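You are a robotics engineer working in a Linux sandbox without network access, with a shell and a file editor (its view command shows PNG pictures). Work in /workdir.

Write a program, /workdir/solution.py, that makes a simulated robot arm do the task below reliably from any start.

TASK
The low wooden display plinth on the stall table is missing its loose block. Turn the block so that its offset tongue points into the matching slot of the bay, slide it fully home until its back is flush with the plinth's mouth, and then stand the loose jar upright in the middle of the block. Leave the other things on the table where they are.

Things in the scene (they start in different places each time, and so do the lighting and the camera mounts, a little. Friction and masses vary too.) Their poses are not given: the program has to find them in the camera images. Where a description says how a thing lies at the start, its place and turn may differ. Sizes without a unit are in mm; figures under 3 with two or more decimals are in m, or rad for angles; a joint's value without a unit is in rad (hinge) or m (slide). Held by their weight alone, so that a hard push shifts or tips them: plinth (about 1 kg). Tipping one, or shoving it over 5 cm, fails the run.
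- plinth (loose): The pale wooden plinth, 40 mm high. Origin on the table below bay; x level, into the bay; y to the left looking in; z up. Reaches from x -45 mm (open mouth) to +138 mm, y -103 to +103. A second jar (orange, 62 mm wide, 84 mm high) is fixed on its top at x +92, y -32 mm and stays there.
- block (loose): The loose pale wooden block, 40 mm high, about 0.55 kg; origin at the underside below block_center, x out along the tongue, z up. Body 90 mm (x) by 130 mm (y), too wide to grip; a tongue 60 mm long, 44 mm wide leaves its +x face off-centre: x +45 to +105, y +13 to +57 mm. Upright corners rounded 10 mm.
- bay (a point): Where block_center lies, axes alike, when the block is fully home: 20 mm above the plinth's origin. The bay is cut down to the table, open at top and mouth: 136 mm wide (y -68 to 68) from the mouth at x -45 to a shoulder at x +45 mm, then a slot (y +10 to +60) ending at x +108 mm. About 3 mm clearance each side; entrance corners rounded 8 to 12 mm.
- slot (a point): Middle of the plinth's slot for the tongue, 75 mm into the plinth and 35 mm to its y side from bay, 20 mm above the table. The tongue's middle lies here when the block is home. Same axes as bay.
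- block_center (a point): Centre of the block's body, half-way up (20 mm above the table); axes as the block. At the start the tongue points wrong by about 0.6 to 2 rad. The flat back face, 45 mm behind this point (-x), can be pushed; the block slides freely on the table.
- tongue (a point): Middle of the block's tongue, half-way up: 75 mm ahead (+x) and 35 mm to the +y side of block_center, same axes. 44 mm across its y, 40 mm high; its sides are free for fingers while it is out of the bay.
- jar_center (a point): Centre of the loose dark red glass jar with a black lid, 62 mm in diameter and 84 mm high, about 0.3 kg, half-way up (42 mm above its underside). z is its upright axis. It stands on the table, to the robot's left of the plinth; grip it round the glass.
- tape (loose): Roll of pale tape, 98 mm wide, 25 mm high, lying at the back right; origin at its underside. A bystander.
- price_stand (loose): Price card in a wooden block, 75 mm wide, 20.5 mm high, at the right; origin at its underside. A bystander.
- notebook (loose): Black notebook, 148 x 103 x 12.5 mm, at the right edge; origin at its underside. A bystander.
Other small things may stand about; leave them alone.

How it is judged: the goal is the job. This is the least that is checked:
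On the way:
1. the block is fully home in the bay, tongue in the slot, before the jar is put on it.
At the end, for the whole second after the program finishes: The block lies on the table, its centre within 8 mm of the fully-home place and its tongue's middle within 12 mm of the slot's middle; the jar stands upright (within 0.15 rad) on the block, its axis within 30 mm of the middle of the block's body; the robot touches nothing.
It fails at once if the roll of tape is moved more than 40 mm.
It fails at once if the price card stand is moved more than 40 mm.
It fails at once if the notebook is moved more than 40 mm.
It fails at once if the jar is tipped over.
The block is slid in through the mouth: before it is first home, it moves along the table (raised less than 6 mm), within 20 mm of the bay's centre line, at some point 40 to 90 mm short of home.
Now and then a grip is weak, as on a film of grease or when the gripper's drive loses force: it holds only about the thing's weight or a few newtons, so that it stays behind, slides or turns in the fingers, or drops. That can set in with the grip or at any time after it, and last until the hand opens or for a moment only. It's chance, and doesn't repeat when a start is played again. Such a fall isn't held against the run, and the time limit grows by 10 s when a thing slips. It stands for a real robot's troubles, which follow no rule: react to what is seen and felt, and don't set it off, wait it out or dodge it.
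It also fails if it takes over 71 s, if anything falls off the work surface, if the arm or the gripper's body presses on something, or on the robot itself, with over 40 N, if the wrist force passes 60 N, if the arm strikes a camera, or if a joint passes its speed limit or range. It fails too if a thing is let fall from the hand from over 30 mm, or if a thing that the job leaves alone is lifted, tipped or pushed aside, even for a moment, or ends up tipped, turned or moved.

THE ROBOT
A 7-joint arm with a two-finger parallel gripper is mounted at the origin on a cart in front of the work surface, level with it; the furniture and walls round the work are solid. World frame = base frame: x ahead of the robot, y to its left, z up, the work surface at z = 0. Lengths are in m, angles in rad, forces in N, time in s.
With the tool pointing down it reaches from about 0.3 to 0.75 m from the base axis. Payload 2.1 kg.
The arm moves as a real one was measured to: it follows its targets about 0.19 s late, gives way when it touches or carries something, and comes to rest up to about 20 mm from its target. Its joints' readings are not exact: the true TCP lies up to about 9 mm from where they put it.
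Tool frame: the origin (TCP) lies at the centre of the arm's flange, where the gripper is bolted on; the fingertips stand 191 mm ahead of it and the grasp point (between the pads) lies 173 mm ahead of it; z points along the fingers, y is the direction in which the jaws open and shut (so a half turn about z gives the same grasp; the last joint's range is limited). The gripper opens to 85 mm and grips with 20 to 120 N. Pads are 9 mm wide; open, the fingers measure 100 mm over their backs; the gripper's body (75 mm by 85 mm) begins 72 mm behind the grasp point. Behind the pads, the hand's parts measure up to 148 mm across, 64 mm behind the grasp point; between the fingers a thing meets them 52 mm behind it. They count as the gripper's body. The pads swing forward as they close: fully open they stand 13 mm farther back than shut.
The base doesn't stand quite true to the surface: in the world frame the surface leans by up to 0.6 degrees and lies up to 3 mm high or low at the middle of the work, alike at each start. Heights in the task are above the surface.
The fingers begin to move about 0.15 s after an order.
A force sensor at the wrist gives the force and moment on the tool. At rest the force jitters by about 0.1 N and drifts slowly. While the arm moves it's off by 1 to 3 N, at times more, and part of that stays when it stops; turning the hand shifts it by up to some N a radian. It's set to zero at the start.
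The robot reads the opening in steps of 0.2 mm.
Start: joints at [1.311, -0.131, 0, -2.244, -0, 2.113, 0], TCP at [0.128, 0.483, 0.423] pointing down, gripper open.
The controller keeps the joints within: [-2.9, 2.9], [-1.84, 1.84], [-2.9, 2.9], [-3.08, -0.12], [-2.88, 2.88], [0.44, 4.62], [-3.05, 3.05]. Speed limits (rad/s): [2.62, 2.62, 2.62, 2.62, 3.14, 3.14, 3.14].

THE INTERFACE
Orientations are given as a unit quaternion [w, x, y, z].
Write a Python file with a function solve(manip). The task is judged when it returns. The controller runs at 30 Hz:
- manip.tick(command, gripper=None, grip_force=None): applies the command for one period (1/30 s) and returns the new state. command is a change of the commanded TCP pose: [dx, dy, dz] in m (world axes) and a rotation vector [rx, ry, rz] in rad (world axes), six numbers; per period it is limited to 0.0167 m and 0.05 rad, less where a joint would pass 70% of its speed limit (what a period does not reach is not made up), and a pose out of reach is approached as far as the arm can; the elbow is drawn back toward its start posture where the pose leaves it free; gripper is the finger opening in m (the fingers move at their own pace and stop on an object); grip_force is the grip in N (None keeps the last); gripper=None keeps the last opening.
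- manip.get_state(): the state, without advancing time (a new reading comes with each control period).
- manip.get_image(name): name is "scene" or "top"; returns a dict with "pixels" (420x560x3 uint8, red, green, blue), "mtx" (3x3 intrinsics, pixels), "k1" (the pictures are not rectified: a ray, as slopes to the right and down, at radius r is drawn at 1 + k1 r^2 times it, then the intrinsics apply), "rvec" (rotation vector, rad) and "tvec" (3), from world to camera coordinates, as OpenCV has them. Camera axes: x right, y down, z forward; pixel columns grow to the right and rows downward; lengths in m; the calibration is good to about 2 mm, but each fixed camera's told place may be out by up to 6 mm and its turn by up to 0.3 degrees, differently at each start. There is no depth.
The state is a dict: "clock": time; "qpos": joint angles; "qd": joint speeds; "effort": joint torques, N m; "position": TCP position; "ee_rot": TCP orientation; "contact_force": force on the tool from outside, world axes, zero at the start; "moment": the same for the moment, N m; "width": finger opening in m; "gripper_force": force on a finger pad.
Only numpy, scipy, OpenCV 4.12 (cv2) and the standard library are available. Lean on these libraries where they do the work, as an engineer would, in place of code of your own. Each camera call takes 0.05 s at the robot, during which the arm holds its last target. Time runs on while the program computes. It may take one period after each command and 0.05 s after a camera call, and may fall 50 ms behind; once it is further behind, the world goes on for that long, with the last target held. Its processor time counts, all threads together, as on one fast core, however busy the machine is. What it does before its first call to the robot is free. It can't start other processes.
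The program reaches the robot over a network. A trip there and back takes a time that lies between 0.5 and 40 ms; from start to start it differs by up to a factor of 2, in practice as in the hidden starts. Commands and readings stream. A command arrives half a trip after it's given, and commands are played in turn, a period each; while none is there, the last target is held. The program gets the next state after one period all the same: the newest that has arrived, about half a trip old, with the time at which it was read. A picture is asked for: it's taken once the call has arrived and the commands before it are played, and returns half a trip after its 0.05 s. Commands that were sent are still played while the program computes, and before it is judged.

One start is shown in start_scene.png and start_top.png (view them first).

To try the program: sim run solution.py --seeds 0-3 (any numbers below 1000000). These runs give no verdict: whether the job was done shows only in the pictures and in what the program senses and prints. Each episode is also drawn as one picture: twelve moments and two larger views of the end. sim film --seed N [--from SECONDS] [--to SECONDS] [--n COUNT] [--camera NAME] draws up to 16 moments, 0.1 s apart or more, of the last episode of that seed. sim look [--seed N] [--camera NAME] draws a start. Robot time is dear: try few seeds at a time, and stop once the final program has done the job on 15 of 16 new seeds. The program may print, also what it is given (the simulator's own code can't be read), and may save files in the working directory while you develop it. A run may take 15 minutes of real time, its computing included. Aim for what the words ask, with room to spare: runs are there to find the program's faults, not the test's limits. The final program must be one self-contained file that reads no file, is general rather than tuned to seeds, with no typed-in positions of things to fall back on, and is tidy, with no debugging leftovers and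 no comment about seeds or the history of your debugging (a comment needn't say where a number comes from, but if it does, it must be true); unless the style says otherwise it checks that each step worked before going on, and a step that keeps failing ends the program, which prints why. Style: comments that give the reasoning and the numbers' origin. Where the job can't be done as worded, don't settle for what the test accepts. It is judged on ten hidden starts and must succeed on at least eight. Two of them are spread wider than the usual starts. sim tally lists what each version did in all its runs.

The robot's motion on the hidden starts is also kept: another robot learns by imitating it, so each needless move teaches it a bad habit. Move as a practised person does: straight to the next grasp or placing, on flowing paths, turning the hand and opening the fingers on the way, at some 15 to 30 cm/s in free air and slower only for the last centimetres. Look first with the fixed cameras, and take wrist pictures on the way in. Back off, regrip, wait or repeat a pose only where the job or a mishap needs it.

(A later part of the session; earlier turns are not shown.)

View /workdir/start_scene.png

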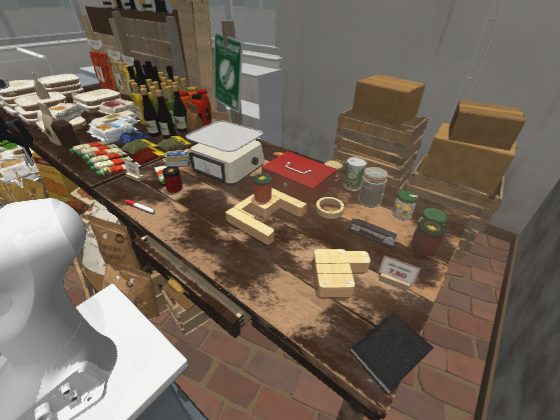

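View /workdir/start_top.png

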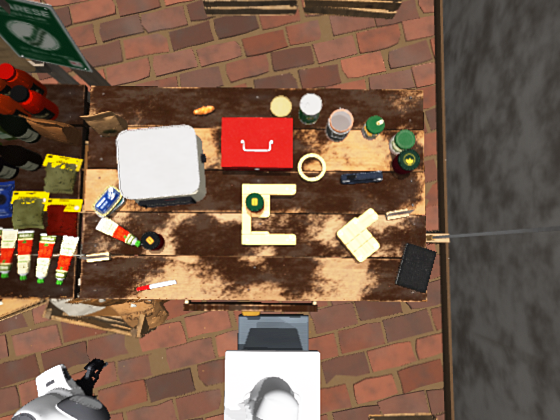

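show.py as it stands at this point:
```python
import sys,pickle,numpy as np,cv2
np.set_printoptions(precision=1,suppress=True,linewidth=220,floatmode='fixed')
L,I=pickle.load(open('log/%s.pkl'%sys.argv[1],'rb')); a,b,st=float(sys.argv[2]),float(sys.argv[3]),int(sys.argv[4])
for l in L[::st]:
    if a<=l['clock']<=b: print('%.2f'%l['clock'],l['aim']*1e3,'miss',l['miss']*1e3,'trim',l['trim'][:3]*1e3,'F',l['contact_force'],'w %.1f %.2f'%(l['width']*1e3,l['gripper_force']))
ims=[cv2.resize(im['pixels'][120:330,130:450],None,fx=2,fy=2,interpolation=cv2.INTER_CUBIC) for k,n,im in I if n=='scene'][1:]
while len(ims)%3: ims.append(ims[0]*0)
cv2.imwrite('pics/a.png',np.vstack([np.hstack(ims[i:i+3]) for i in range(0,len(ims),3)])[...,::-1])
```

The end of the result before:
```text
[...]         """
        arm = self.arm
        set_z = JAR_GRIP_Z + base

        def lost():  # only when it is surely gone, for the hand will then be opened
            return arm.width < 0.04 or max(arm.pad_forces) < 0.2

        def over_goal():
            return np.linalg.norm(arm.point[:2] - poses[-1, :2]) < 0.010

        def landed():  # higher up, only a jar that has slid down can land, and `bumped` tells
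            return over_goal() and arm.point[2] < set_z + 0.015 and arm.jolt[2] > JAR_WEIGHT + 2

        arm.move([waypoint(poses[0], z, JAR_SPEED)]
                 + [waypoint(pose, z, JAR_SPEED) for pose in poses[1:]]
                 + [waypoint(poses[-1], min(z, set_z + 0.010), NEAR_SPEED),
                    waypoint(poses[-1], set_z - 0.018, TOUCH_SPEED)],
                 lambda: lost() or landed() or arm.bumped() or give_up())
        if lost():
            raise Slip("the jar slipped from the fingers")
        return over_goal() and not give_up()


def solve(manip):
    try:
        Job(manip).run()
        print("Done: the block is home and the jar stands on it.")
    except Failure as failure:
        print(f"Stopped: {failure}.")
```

View /workdir/pics/a.png

```bash
cd /workdir && cat cmp.py wrap.py; python3 show.py 90426 15 18.5 1 | head -130
```

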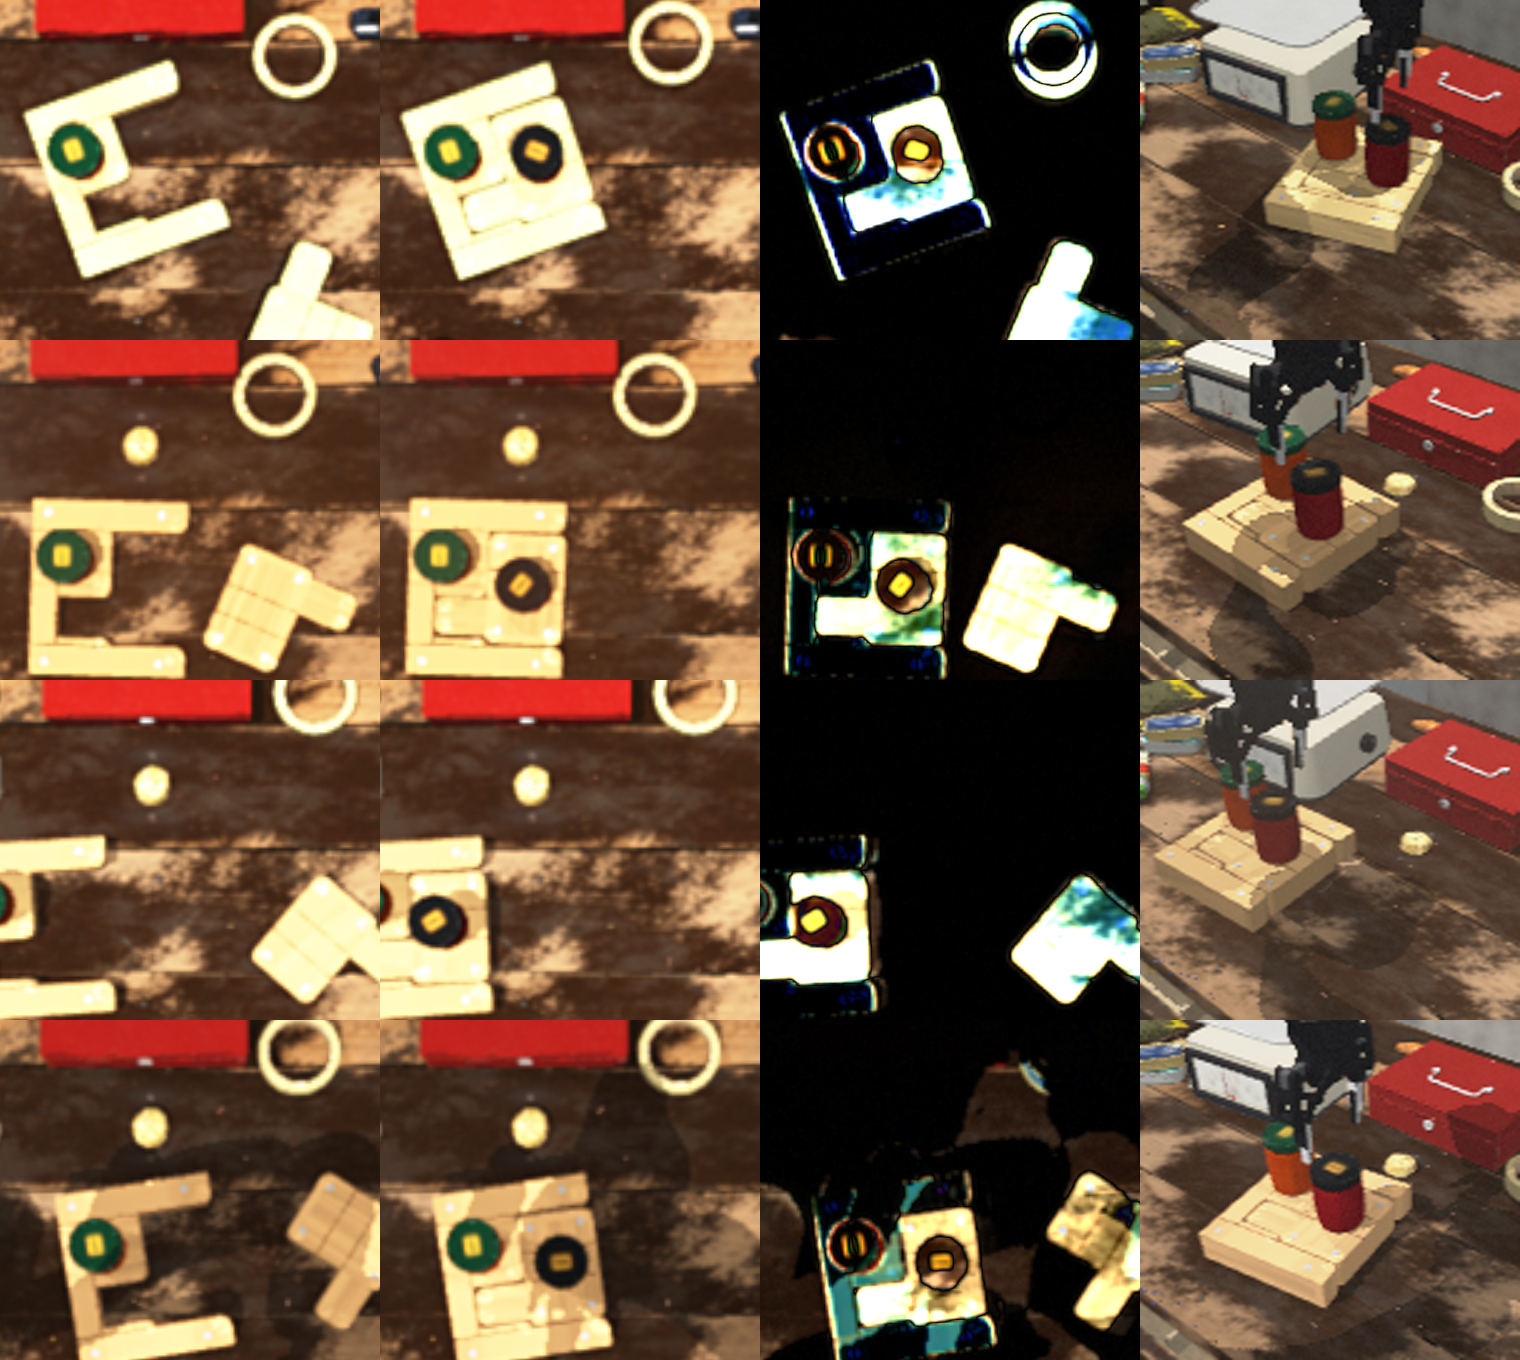

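```text
import pickle,sys
exec(open('dev.py').read())
rows=[]
for tag in sys.argv[1:]:
    L,I=pickle.load(open(f'log/{tag}.pkl','rb'));T=[im for k,n,im in I if n=='top']
    A=[np.moveaxis(View(t).colours(Grid(.0012).xy[180:520,380:760],.02),0,-1)[::-1,::-1] for t in (T[0],T[-1])]
    S=[im for k,n,im in I if n=='scene'][-1]['pixels'][140:276,170:322]
    rows.append(np.hstack(A+[abs(A[0]-A[1])*2,cv2.resize(S,(380,340),interpolation=cv2.INTER_CUBIC)]).clip(0,255).astype(np.uint8))
cv2.imwrite('pics/a.png',np.vstack(rows)[...,::-1])

_solve=solve
FAULT=lambda g,a,L,J:g
def solve(manip):
    import pickle,os,traceback
    np.set_printoptions(suppress=True,linewidth=200)
    L=[];J=[];I=[];A=[None]
    _i=Arm.__init__
    def init(self,m): A[0]=self; _i(self,m)
    Arm.__init__=init
    _f=fit_part
    def track(self,view,outline,guess,reach,swing,ls):
        pose,sup=_f(view,outline,search_near(view,outline,guess,reach,swing))
        print('  %.2f'%self.arm.state['clock'],'B' if outline is BLOCK else 'P',(relative(self.plinth,pose)*1e3).round(1),'sup %.2f'%sup,'he',(self.hand_eye*1e3).round(1))
        if sup<ls: raise Mishap('lost track')
        return pose
    Job.track=track
    _s=Job.survey
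    def survey(self):
        _s(self); J.append(self); print('  survey',self.plinth.round(3),relative(self.plinth,self.block).round(4),self.jar.round(3),self.jar_base,'slant',self.entry[0].round(3))
    Job.survey=survey
    _g=Arm.grip
    def grip(self,w,f):
        k=len(L);r=_g(self,w,f);first=[l for l in L[k:] if l['gripper_force']>.1]
        if first: print('  grip first %.1f side %.1f final %.1f F %.0f Fz max %.0f'%(first[0]['width']*1e3,(first[0]['contact_force']-L[k]['contact_force'])[:2]@turn([0,1],self.aim[3]),self.width*1e3,self.pad_force,max(l['contact_force'][2] for l in L[k:])),'yaw %.2f'%self.aim[3])
        return r
    Arm.grip=grip
    _p=Job.push_block_home
    def push(self):
        _p(self);print('  pushed',[round(l['gripper_force'],1) for l in L[-10:]],'he',(self.hand_eye*1e3).round(1))
    Job.push_block_home=push
    class M:
        def get_state(s): return manip.get_state()
        def tick(s,c,g=None,f=None):
            g=FAULT(g,A[0],L,J)
            st=manip.tick(c,g,f); a=A[0]; L.append(dict(st,aim=a.aim.copy(),miss=a.miss.copy(),trim=a.trim.copy(),g=g)); return st
        def get_image(s,n):
            im=manip.get_image(n); I.append((len(L),n,im)); return im
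    try: _solve(M())
    except Exception: print(traceback.format_exc())
    if J:
        j=J[0];sc=j.look('scene');print('  end glass %.2f'%glass_seen(sc,j.block[:2],.04),'t %.1f'%L[-1]['clock'])
        k=find_jar(sc,sc,.04,np.linalg.norm(FINE.xy-j.block[:2],axis=-1)<.06);print('  jar on block',None if k is None else (relative(j.plinth,np.r_[k,0])[:2]*1e3).round())
        if 1:
            j.arm.move([waypoint(np.r_[STAND_BACK_XY,np.clip(j.arm.aim[3],-2,2.5)],STAND_BACK_Z,FREE_SPEED)]);j.look('top')
    tag='%05d'%(int(abs(I[0][2]['tvec'][0])*1e7)%100000)
    print('log',tag)
    pickle.dump((L,I),open('log/%s.pkl'%tag,'wb'))
15.02 [ 551.7  360.2   52.0 1916.0] miss [-0.1 -0.9  0.2  1.3  1.1  0.3] trim [2.8 0.3 4.4] F [-1.4 -0.5 -0.7] w 85.0 0.00
15.05 [ 551.7  360.2   52.0 1916.0] miss [ 0.1 -1.0  0.4  1.4  0.6  0.2] trim [2.8 0.2 4.5] F [-1.4 -0.5 -0.4] w 85.0 0.00
15.08 [ 551.7  360.2   52.0 1916.0] miss [ 0.0 -0.9  0.3  1.5  0.7  0.3] trim [2.8 0.2 4.5] F [-1.2 -0.3  0.3] w 85.0 0.00
15.20 [ 551.7  360.2   52.0 1916.0] miss [-0.1 -0.7  0.4  1.7  0.8  0.5] trim [2.8 0.1 4.5] F [-1.0 -0.5 -0.6] w 85.0 0.00
15.23 [ 551.7  360.2   52.0 1916.0] miss [-0.9  0.6  0.4  2.7  1.3  2.3] trim [2.7 0.1 4.5] F [-0.8 -0.5 -0.2] w 85.0 0.00
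15.27 [ 551.7  360.2   52.0 1916.0] miss [-1.1  1.0  0.5  3.1  1.4  2.7] trim [2.6 0.2 4.6] F [-0.9 -0.5  0.1] w 85.0 0.00
15.30 [ 551.7  360.2   52.0 1916.0] miss [-1.3  1.3  0.5  3.3  1.6  3.2] trim [2.5 0.3 4.6] F [-1.0 -0.5 -0.7] w 85.0 0.00
15.33 [ 551.7  360.2   52.0 1916.0] miss [-1.5  1.5  0.5  3.6  1.7  3.6] trim [2.4 0.4 4.6] F [-0.8 -0.4  0.0] w 85.0 0.00
15.37 [ 551.7  360.2   52.0 1916.0] miss [-1.6  1.7  0.5  3.7  1.9  3.9] trim [2.3 0.5 4.7] F [-0.8 -0.5 -0.5] w 82.6 0.00
15.40 [ 551.7  360.2   52.0 1916.0] miss [-1.6  1.7  0.5  3.7  1.7  3.9] trim [2.2 0.6 4.7] F [-1.1 -0.5 -0.6] w 77.8 0.00
15.43 [ 551.7  360.2   52.0 1916.0] miss [-1.5  1.7  0.5  3.6  1.7  4.2] trim [2.1 0.7 4.7] F [-0.9 -0.1 -0.4] w 72.8 0.00
15.47 [ 551.7  360.2   52.0 1916.0] miss [-1.4  1.4  0.5  3.3  1.5  4.4] trim [2.0 0.8 4.8] F [-1.9 -1.0  1.9] w 67.8 1.06
15.50 [ 551.7  360.2   52.0 1916.0] miss [-1.2  1.2  0.5  3.1  1.3  4.5] trim [2.0 0.9 4.8] F [-0.7 -0.2 -0.3] w 62.8 0.00
15.53 [ 551.7  360.2   52.0 1916.0] miss [-0.8  0.8  0.6  2.8  0.7  4.6] trim [1.9 1.0 4.9] F [ 0.2  0.7 -3.2] w 59.0 70.69
15.57 [ 551.7  360.2   52.0 1916.0] miss [-1.3  0.2 -0.4  1.9  2.5  4.6] trim [1.8 1.0 4.8] F [-1.4 -0.5 -1.7] w 59.0 69.89
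15.60 [ 551.7  360.2   52.0 1916.0] miss [-1.5 -0.3 -1.3  0.9  3.5  4.9] trim [1.7 1.0 4.7] F [-1.0 -0.1 -2.8] w 59.0 69.90
15.63 [ 551.7  360.2   52.0 1916.0] miss [-1.3 -0.5 -1.3  0.8  3.5  5.2] trim [1.6 0.9 4.7] F [-1.3 -0.6 -3.2] w 59.0 69.90
15.67 [ 551.7  360.2   52.2 1916.0] miss [-0.9 -0.6 -0.9  1.2  2.9  5.2] trim [1.6 0.9 4.6] F [-1.1 -0.3 -3.0] w 59.0 69.90
15.70 [ 551.7  360.2   52.6 1916.0] miss [-0.5 -0.5 -0.4  1.9  2.0  5.5] trim [1.5 0.9 4.6] F [-0.8 -0.4 -1.3] w 59.0 70.01
15.73 [ 551.7  360.2   53.4 1916.0] miss [-0.4 -0.4 -0.2  2.4  2.0  5.6] trim [1.5 0.8 4.6] F [-0.6 -0.0 -2.4] w 59.0 70.03
15.77 [ 551.7  360.2   54.7 1916.0] miss [-0.5 -0.4 -0.4  2.4  2.3  5.9] trim [1.5 0.8 4.5] F [-0.9 -0.0 -3.0] w 59.0 69.96
15.80 [ 551.7  360.2   56.6 1916.0] miss [-0.5 -0.5 -0.3  2.0  2.1  5.9] trim [1.4 0.8 4.5] F [-1.4  0.1 -4.1] w 59.0 69.97
15.83 [ 551.7  360.2   59.3 1916.0] miss [-0.5 -0.5 -0.1  1.2  1.7  5.6] trim [1.4 0.7 4.5] F [-1.2 -0.2 -3.8] w 59.0 69.97
15.87 [ 551.7  360.2   62.7 1916.0] miss [-0.4 -0.8  0.1 -0.3  1.1  4.7] trim [1.4 0.7 4.5] F [-1.1 -0.5 -3.6] w 59.0 69.94
15.90 [ 551.7  360.2   66.7 1916.0] miss [-0.3 -1.0  0.4 -2.4  0.0  3.5] trim [1.4 0.6 4.5] F [-1.3 -0.6 -3.9] w 59.0 69.92
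15.93 [ 551.7  360.2   71.2 1916.0] miss [-0.2 -1.3  0.7 -4.6 -1.3  1.7] trim [1.4 0.5 4.6] F [-1.6 -0.3 -4.4] w 59.0 69.91
15.97 [ 551.7  360.2   76.2 1916.0] miss [-0.0 -1.6  1.2 -6.5 -2.6 -0.3] trim [1.4 0.4 4.7] F [-2.1 -0.2 -4.8] w 59.0 69.90
16.00 [ 551.7  360.2   81.4 1916.0] miss [ 0.1 -1.7  1.7 -8.1 -3.5 -2.2] trim [1.4 0.3 4.8] F [-1.1 -0.8 -4.2] w 59.0 69.90
16.03 [ 551.7  360.1   86.6 1916.0] miss [ 0.1 -1.7  2.1 -9.1 -4.1 -3.9] trim [1.4 0.2 4.9] F [-1.7 -0.8 -4.0] w 59.0 69.90
16.07 [ 551.6  359.8   91.7 1916.0] miss [ 0.0 -1.5  2.4 -9.6 -4.1 -5.1] trim [1.4 0.1 5.1] F [-1.5 -1.4 -4.5] w 59.0 69.90
16.10 [ 551.6  359.3   96.5 1916.0] miss [-0.0 -1.4  2.6 -9.5 -3.9 -5.6] trim [1.4 0.0 5.3] F [-0.7 -0.9 -4.7] w 59.0 69.90
16.13 [ 551.5  358.3  100.8 1915.9] miss [-0.3 -1.0  2.6 -8.9 -3.3 -5.7] trim [ 1.3 -0.1  5.4] F [ 0.8 -0.2 -4.3] w 59.0 69.90
16.17 [ 551.3  356.8  104.6 1915.8] miss [-0.6 -0.8  2.3 -8.5 -2.1 -5.4] trim [ 1.3 -0.1  5.6] F [-0.2 -0.5 -3.3] w 59.0 69.91
16.20 [ 551.1  354.6  107.7 1915.7] miss [-0.9 -0.6  1.8 -8.4 -0.5 -5.0] trim [ 1.2 -0.1  5.7] F [-0.6 -1.0 -4.2] w 59.0 69.92
16.23 [ 550.7  351.6  110.1 1915.5] miss [-1.5 -0.4  1.1 -8.4  1.5 -4.7] trim [ 1.1 -0.2  5.8] F [-0.8 -0.6 -3.5] w 59.0 69.93
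16.27 [ 550.4  348.1  111.8 1915.3] miss [-2.1 -0.5  0.2 -8.5  3.5 -4.3] trim [ 1.0 -0.2  5.8] F [-0.7 -0.5 -1.9] w 59.0 69.94
16.30 [ 549.9  343.9  112.9 1915.1] miss [-2.6 -0.4 -0.7 -8.4  5.5 -3.9] trim [ 0.8 -0.2  5.7] F [-0.5 -0.1 -1.5] w 59.0 69.94
16.33 [ 549.4  339.2  113.6 1914.8] miss [-3.0 -0.5 -1.7 -7.8  7.1 -3.8] trim [ 0.6 -0.3  5.6] F [-0.0  0.6 -1.5] w 59.0 69.94
16.37 [ 548.9  334.2  113.9 1914.6] miss [-3.3 -0.5 -2.6 -7.0  9.0 -3.6] trim [ 0.4 -0.3  5.4] F [-0.1 -0.1 -0.7] w 59.0 69.94
16.40 [ 548.3  329.0  114.0 1914.3] miss [-3.5 -0.5 -3.3 -5.8 10.4 -3.6] trim [ 0.2 -0.3  5.2] F [ 0.1 -0.6 -1.3] w 59.0 69.94
16.43 [ 547.7  323.7  114.0 1914.0] miss [-3.1 -0.4 -3.6 -3.8 10.1 -3.6] trim [-0.0 -0.4  5.0] F [ 0.4 -0.2 -1.8] w 59.0 69.94
16.47 [ 547.2  318.4  114.0 1913.7] miss [-2.5 -0.2 -3.7 -1.5  8.3 -3.4] trim [-0.2 -0.4  4.7] F [-0.0  0.8 -2.4] w 59.0 69.93
16.50 [ 546.6  313.1  114.0 1913.4] miss [-1.5  0.0 -3.6  1.1  5.3 -3.2] trim [-0.3 -0.4  4.5] F [-1.4 -0.2 -2.8] w 59.0 69.93
16.53 [ 546.0  307.8  114.0 1913.1] miss [-0.5  0.3 -3.2  3.4  1.7 -2.9] trim [-0.3 -0.4  4.3] F [-1.4 -0.2 -3.2] w 59.0 69.93
16.57 [ 545.5  302.5  114.0 1912.8] miss [ 0.4  0.4 -2.7  5.0 -1.8 -2.8] trim [-0.3 -0.3  4.1] F [-1.1  0.2 -3.4] w 59.0 69.93
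16.60 [ 544.9  297.2  114.0 1912.5] miss [ 1.2  0.5 -1.9  5.9 -4.7 -2.5] trim [-0.2 -0.3  4.0] F [-1.9  0.4 -3.0] w 59.0 69.93
16.63 [ 544.4  291.9  114.0 1912.2] miss [ 1.6  0.5 -1.2  6.0 -6.8 -2.4] trim [-0.1 -0.3  3.9] F [-1.2  0.7 -3.8] w 59.0 69.93
16.67 [ 543.8  286.6  114.0 1912.0] miss [ 1.7  0.5 -0.4  5.5 -7.9 -2.1] trim [-0.0 -0.2  3.9] F [-1.1  0.3 -3.8] w 59.0 69.92
16.70 [ 543.3  281.3  114.0 1911.7] miss [ 1.5  0.4  0.3  4.4 -8.0 -2.0] trim [ 0.1 -0.2  3.9] F [-2.0 -0.2 -4.2] w 59.0 69.92
16.73 [ 542.7  276.0  114.0 1911.4] miss [ 1.1  0.3  0.9  3.2 -7.5 -1.8] trim [ 0.2 -0.2  4.0] F [-1.6 -0.1 -3.4] w 59.0 69.93
16.77 [ 542.1  270.7  114.0 1911.1] miss [ 0.5  0.5  1.4  2.1 -6.6 -1.4] trim [ 0.2 -0.2  4.0] F [-0.6  0.3 -2.9] w 59.0 69.93
16.80 [ 541.6  265.4  114.0 1910.8] miss [-0.1  0.5  1.7  1.1 -5.3 -1.3] trim [ 0.2 -0.1  4.2] F [-1.4 -0.1 -2.9] w 59.0 69.93
16.83 [ 541.0  260.1  114.0 1910.5] miss [-0.6  0.7  1.9  0.5 -4.3 -0.9] trim [ 0.2 -0.1  4.3] F [-0.9 -0.6 -2.7] w 59.0 69.93
16.87 [ 540.5  254.8  114.0 1910.2] miss [-1.0  0.9  1.8  0.2 -3.1 -0.8] trim [ 0.1 -0.0  4.4] F [-0.9  1.2 -4.0] w 59.0 69.93
16.90 [ 539.9  249.5  114.0 1909.9] miss [-1.4  1.1  1.6  0.3 -2.5 -0.6] trim [-0.0  0.1  4.5] F [-1.2 -0.0 -3.7] w 59.0 69.93
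16.93 [ 539.3  244.2  114.0 1909.6] miss [-1.5  1.2  1.3  0.5 -2.1 -0.4] trim [-0.1  0.1  4.6] F [-0.4 -0.0 -3.1] w 59.0 69.93
16.97 [ 538.8  238.9  114.0 1909.3] miss [-1.5  1.4  0.8  0.9 -1.9 -0.2] trim [-0.2  0.2  4.6] F [-0.8 -0.8 -3.7] w 59.0 69.93
17.00 [ 538.3  233.6  114.0 1909.0] miss [-1.3  1.4  0.3  1.3 -1.9 -0.1] trim [-0.3  0.3  4.7] F [-0.2 -0.3 -3.3] w 59.0 69.93
17.03 [ 537.7  228.2  114.0 1908.7] miss [-1.1  1.3 -0.2  1.4 -2.0 -0.2] trim [-0.4  0.4  4.7] F [-0.7 -1.0 -3.3] w 59.0 69.93
17.07 [ 537.2  222.9  114.0 1908.4] miss [-0.8  1.1 -0.8  1.5 -2.0 -0.1] trim [-0.4  0.5  4.6] F [-0.7 -0.1 -3.5] w 59.0 69.93
17.10 [ 536.7  217.6  114.0 1908.1] miss [-0.3  0.9 -1.2  1.4 -2.3 -0.2] trim [-0.4  0.5  4.5] F [-1.0 -0.5 -3.1] w 59.0 68.40
17.13 [ 536.3  212.3  114.0 1907.8] miss [ 0.0  0.5 -1.6  1.2 -2.3 -0.4] trim [-0.4  0.6  4.4] F [-0.8  0.1 -3.2] w 59.0 64.40
17.17 [ 535.8  207.0  114.0 1907.5] miss [ 0.4  0.2 -2.0  0.8 -2.2 -0.7] trim [-0.4  0.6  4.3] F [-1.1 -3.4 -1.5] w 60.1 20.59
17.20 [ 535.4  201.7  114.0 1907.2] miss [ 0.6  0.0 -2.2  0.6 -2.0 -0.9] trim [-0.4  0.6  4.1] F [-1.8 -1.7 -0.5] w 57.2 5.00
17.23 [ 535.1  196.4  114.0 1906.9] miss [ 0.6  0.2 -2.4  1.0 -1.3 -1.4] trim [-0.3  0.6  4.0] F [-1.4 -1.5 -0.4] w 49.8 0.00
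17.27 [ 534.7  191.0  114.0 1906.6] miss [ 0.2  0.3 -2.9  0.5  0.1 -1.0] trim [-0.3  0.6  3.8] F [-0.5 -0.6 -0.2] w 42.1 0.00
17.30 [ 534.5  185.7  114.0 1906.3] miss [-0.1  0.3 -3.5 -0.4  1.3 -0.7] trim [-0.3  0.6  3.6] F [-0.6 -0.4  0.4] w 34.3 0.00
17.33 [ 535.8  201.5  118.0 1907.8] miss [0.0 0.0 0.0 0.0 0.0 0.0] trim [-0.3  0.6  3.6] F [-1.3 -0.4  0.7] w 26.3 0.00
17.37 [ 535.8  201.5  118.0 1907.8] miss [ 0.1  5.2 -0.5 -2.0  3.2  0.5] trim [-0.3  1.0  3.5] F [0.3 1.0 0.4] w 18.1 0.00
17.40 [ 535.8  201.5  118.0 1907.8] miss [ 0.2 10.5 -0.8 -2.5  3.6  0.9] trim [-0.3  1.7  3.5] F [-0.0  0.3  0.2] w 10.0 0.00
17.43 [ 535.8  201.5  118.0 1907.8] miss [ 0.5 15.8 -1.0 -2.8  3.8  1.4] trim [-0.3  2.8  3.4] F [-1.5 -3.3 -0.1] w 2.1 0.00
17.47 [ 535.8  201.5  118.0 1907.8] miss [ 0.9 20.7 -1.0 -2.0  2.9  3.3] trim [-0.2  4.1  3.3] F [-0.9 -4.5  0.1] w 0.2 0.00
17.50 [ 535.8  201.5  118.0 1907.8] miss [ 1.0 23.6 -1.0 -1.3  2.2  7.9] trim [-0.1  5.7  3.3] F [-0.6 -4.3 -0.6] w 2.6 0.00
17.53 [ 535.8  201.5  118.0 1907.8] miss [ 0.8 23.7 -1.1 -1.4  2.6  8.0] trim [-0.1  7.3  3.2] F [-0.5 -3.6 -0.3] w 7.2 0.00
17.57 [ 535.8  201.5  118.0 1907.8] miss [ 0.9 21.1 -1.2 -2.0  3.1  4.5] trim [-0.0  8.7  3.1] F [-0.2 -3.4 -0.1] w 12.2 0.00
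17.60 [ 535.8  201.5  118.0 1907.8] miss [ 1.2 16.4 -1.4 -3.0  4.1  0.4] trim [0.1 9.8 3.0] F [-0.1 -2.4 -1.5] w 17.2 0.00
17.63 [ 535.8  201.5  118.0 1907.8] miss [ 1.7 10.2 -1.6 -4.4  5.2 -4.0] trim [ 0.2 10.5  2.9] F [-0.5 -1.1 -0.5] w 22.3 0.00
17.67 [ 535.8  201.5  118.0 1907.8] miss [ 2.4  3.2 -1.8 -5.9  6.4 -8.6] trim [ 0.3 10.7  2.8] F [-0.5 -0.3 -0.8] w 27.3 0.00
17.70 [ 535.8  201.5  118.0 1907.8] miss [  3.2  -3.9  -1.9  -7.4   7.4 -12.8] trim [ 0.5 10.4  2.7] F [-0.4  0.6 -0.1] w 32.3 0.00
17.73 [ 535.8  201.5  118.0 1907.8] miss [  4.1 -10.4  -1.8  -8.6   8.1 -16.0] trim [0.8 9.7 2.5] F [-1.2  0.5 -0.5] w 37.3 0.00
17.77 [ 535.8  201.5  118.0 1907.8] miss [  4.8 -15.6  -1.6  -9.5   8.5 -18.3] trim [1.1 8.7 2.4] F [-1.0  1.1  0.3] w 42.3 0.00
17.80 [ 535.8  201.5  118.0 1907.8] miss [  5.4 -19.1  -1.1  -9.8   8.2 -19.3] trim [1.5 7.4 2.4] F [-1.6  2.1  0.1] w 47.3 0.00
17.83 [ 535.8  201.5  118.2 1907.8] miss [  5.7 -20.7  -0.6  -9.6   7.8 -19.4] trim [1.9 6.0 2.3] F [-1.3  1.5 -0.5] w 52.2 0.00
17.87 [ 535.8  201.5  118.8 1907.8] miss [  5.7 -20.5   0.0  -9.2   6.9 -18.4] trim [2.3 4.7 2.3] F [-2.3  2.2 -0.7] w 57.1 0.00
17.90 [ 535.8  201.5  119.9 1907.8] miss [  5.3 -18.8   0.6  -8.1   6.0 -15.7] trim [2.6 3.4 2.4] F [-1.9  2.2 -0.9] w 58.1 0.00
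17.93 [ 535.8  201.5  121.7 1907.8] miss [  4.6 -15.9   1.1  -6.7   4.6 -10.8] trim [2.9 2.3 2.4] F [-2.8 -0.3 -0.2] w 58.3 0.00
17.97 [ 535.8  201.5  124.4 1907.8] miss [  4.1 -12.0   1.4  -4.3   1.2  -4.6] trim [3.2 1.5 2.5] F [-1.4 -0.0 -1.9] w 58.3 0.00
18.00 [ 535.8  201.5  128.0 1907.8] miss [ 3.5 -7.8  1.8 -1.8 -3.1  2.5] trim [3.4 1.0 2.7] F [-1.3 -0.8 -1.1] w 58.3 0.00
18.03 [ 535.8  201.5  132.5 1907.8] miss [ 2.3 -3.5  2.0  0.6 -6.9  9.8] trim [3.6 0.8 2.8] F [-0.8 -1.0 -1.7] w 58.3 0.00
18.07 [ 535.8  201.5  137.6 1907.8] miss [ 0.9  0.0  2.2  2.3 -9.8 16.2] trim [3.6 0.8 2.9] F [ 0.0 -2.0 -1.7] w 58.3 0.00
18.10 [ 535.8  201.5  143.0 1907.8] miss [ -0.8   2.8   2.3   3.7 -11.2  21.1] trim [3.6 1.0 3.1] F [ 0.2 -1.5 -2.2] w 58.3 0.00
18.13 [ 535.8  201.5  148.3 1907.8] miss [ -2.5   4.6   2.4   4.6 -11.1  24.1] trim [3.4 1.3 3.2] F [ 0.5 -2.5 -2.2] w 58.3 0.00
18.17 [ 535.8  201.5  153.1 1907.8] miss [-4.1  5.2  2.6  5.0 -9.5 24.9] trim [3.2 1.6 3.4] F [ 0.3 -1.3 -1.3] w 58.3 0.00
18.20 [ 535.8  201.5  157.1 1907.8] miss [-5.5  4.9  2.8  4.8 -6.8 23.9] trim [2.8 2.0 3.6] F [-0.2 -1.3  0.2] w 58.3 0.00
18.23 [ 535.8  201.5  160.2 1907.8] miss [-6.5  3.9  2.9  4.2 -3.5 21.9] trim [2.3 2.2 3.8] F [-0.9 -0.9  0.7] w 58.3 0.00
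18.27 [ 535.8  201.5  162.4 1907.8] miss [-7.1  2.5  3.0  3.0  0.0 19.3] trim [1.9 2.4 4.0] F [-0.2 -1.1  0.8] w 58.3 0.00
18.30 [ 535.8  201.5  163.8 1907.8] miss [-7.1  0.7  2.7  1.3  3.2 16.3] trim [1.4 2.4 4.2] F [-0.7 -0.3  0.7] w 58.3 0.00
18.33 [ 535.8  201.5  164.5 1907.8] miss [-6.5 -1.1  2.4 -0.1  5.4 13.2] trim [1.0 2.4 4.3] F [-1.4  0.2  0.5] w 58.3 0.00
18.37 [ 535.8  201.5  164.9 1907.8] miss [-5.4 -2.8  1.8 -1.1  6.3 10.0] trim [0.6 2.2 4.5] F [-1.3 -0.7  0.9] w 58.3 0.00
18.40 [ 535.8  201.5  165.0 1907.8] miss [-4.1 -4.2  1.0 -1.4  6.0  7.1] trim [0.3 1.9 4.5] F [-1.5 -1.4  0.4] w 58.3 0.00
18.43 [ 535.8  201.5  165.0 1907.8] miss [-2.8 -5.2 -0.0 -1.4  4.8  4.9] trim [0.2 1.5 4.5] F [-1.9 -0.4  0.6] w 58.3 0.00
18.47 [ 535.8  201.5  165.0 1907.8] miss [-1.5 -5.7 -1.1 -0.9  2.9  3.2] trim [0.1 1.2 4.5] F [-1.9 -0.0 -0.0] w 58.3 0.00
18.50 [ 535.8  201.5  165.0 1907.8] miss [-0.5 -5.8 -2.0 -0.3  0.9  2.6] trim [0.0 0.8 4.3] F [-1.1 -0.8  0.5] w 58.3 0.00
```

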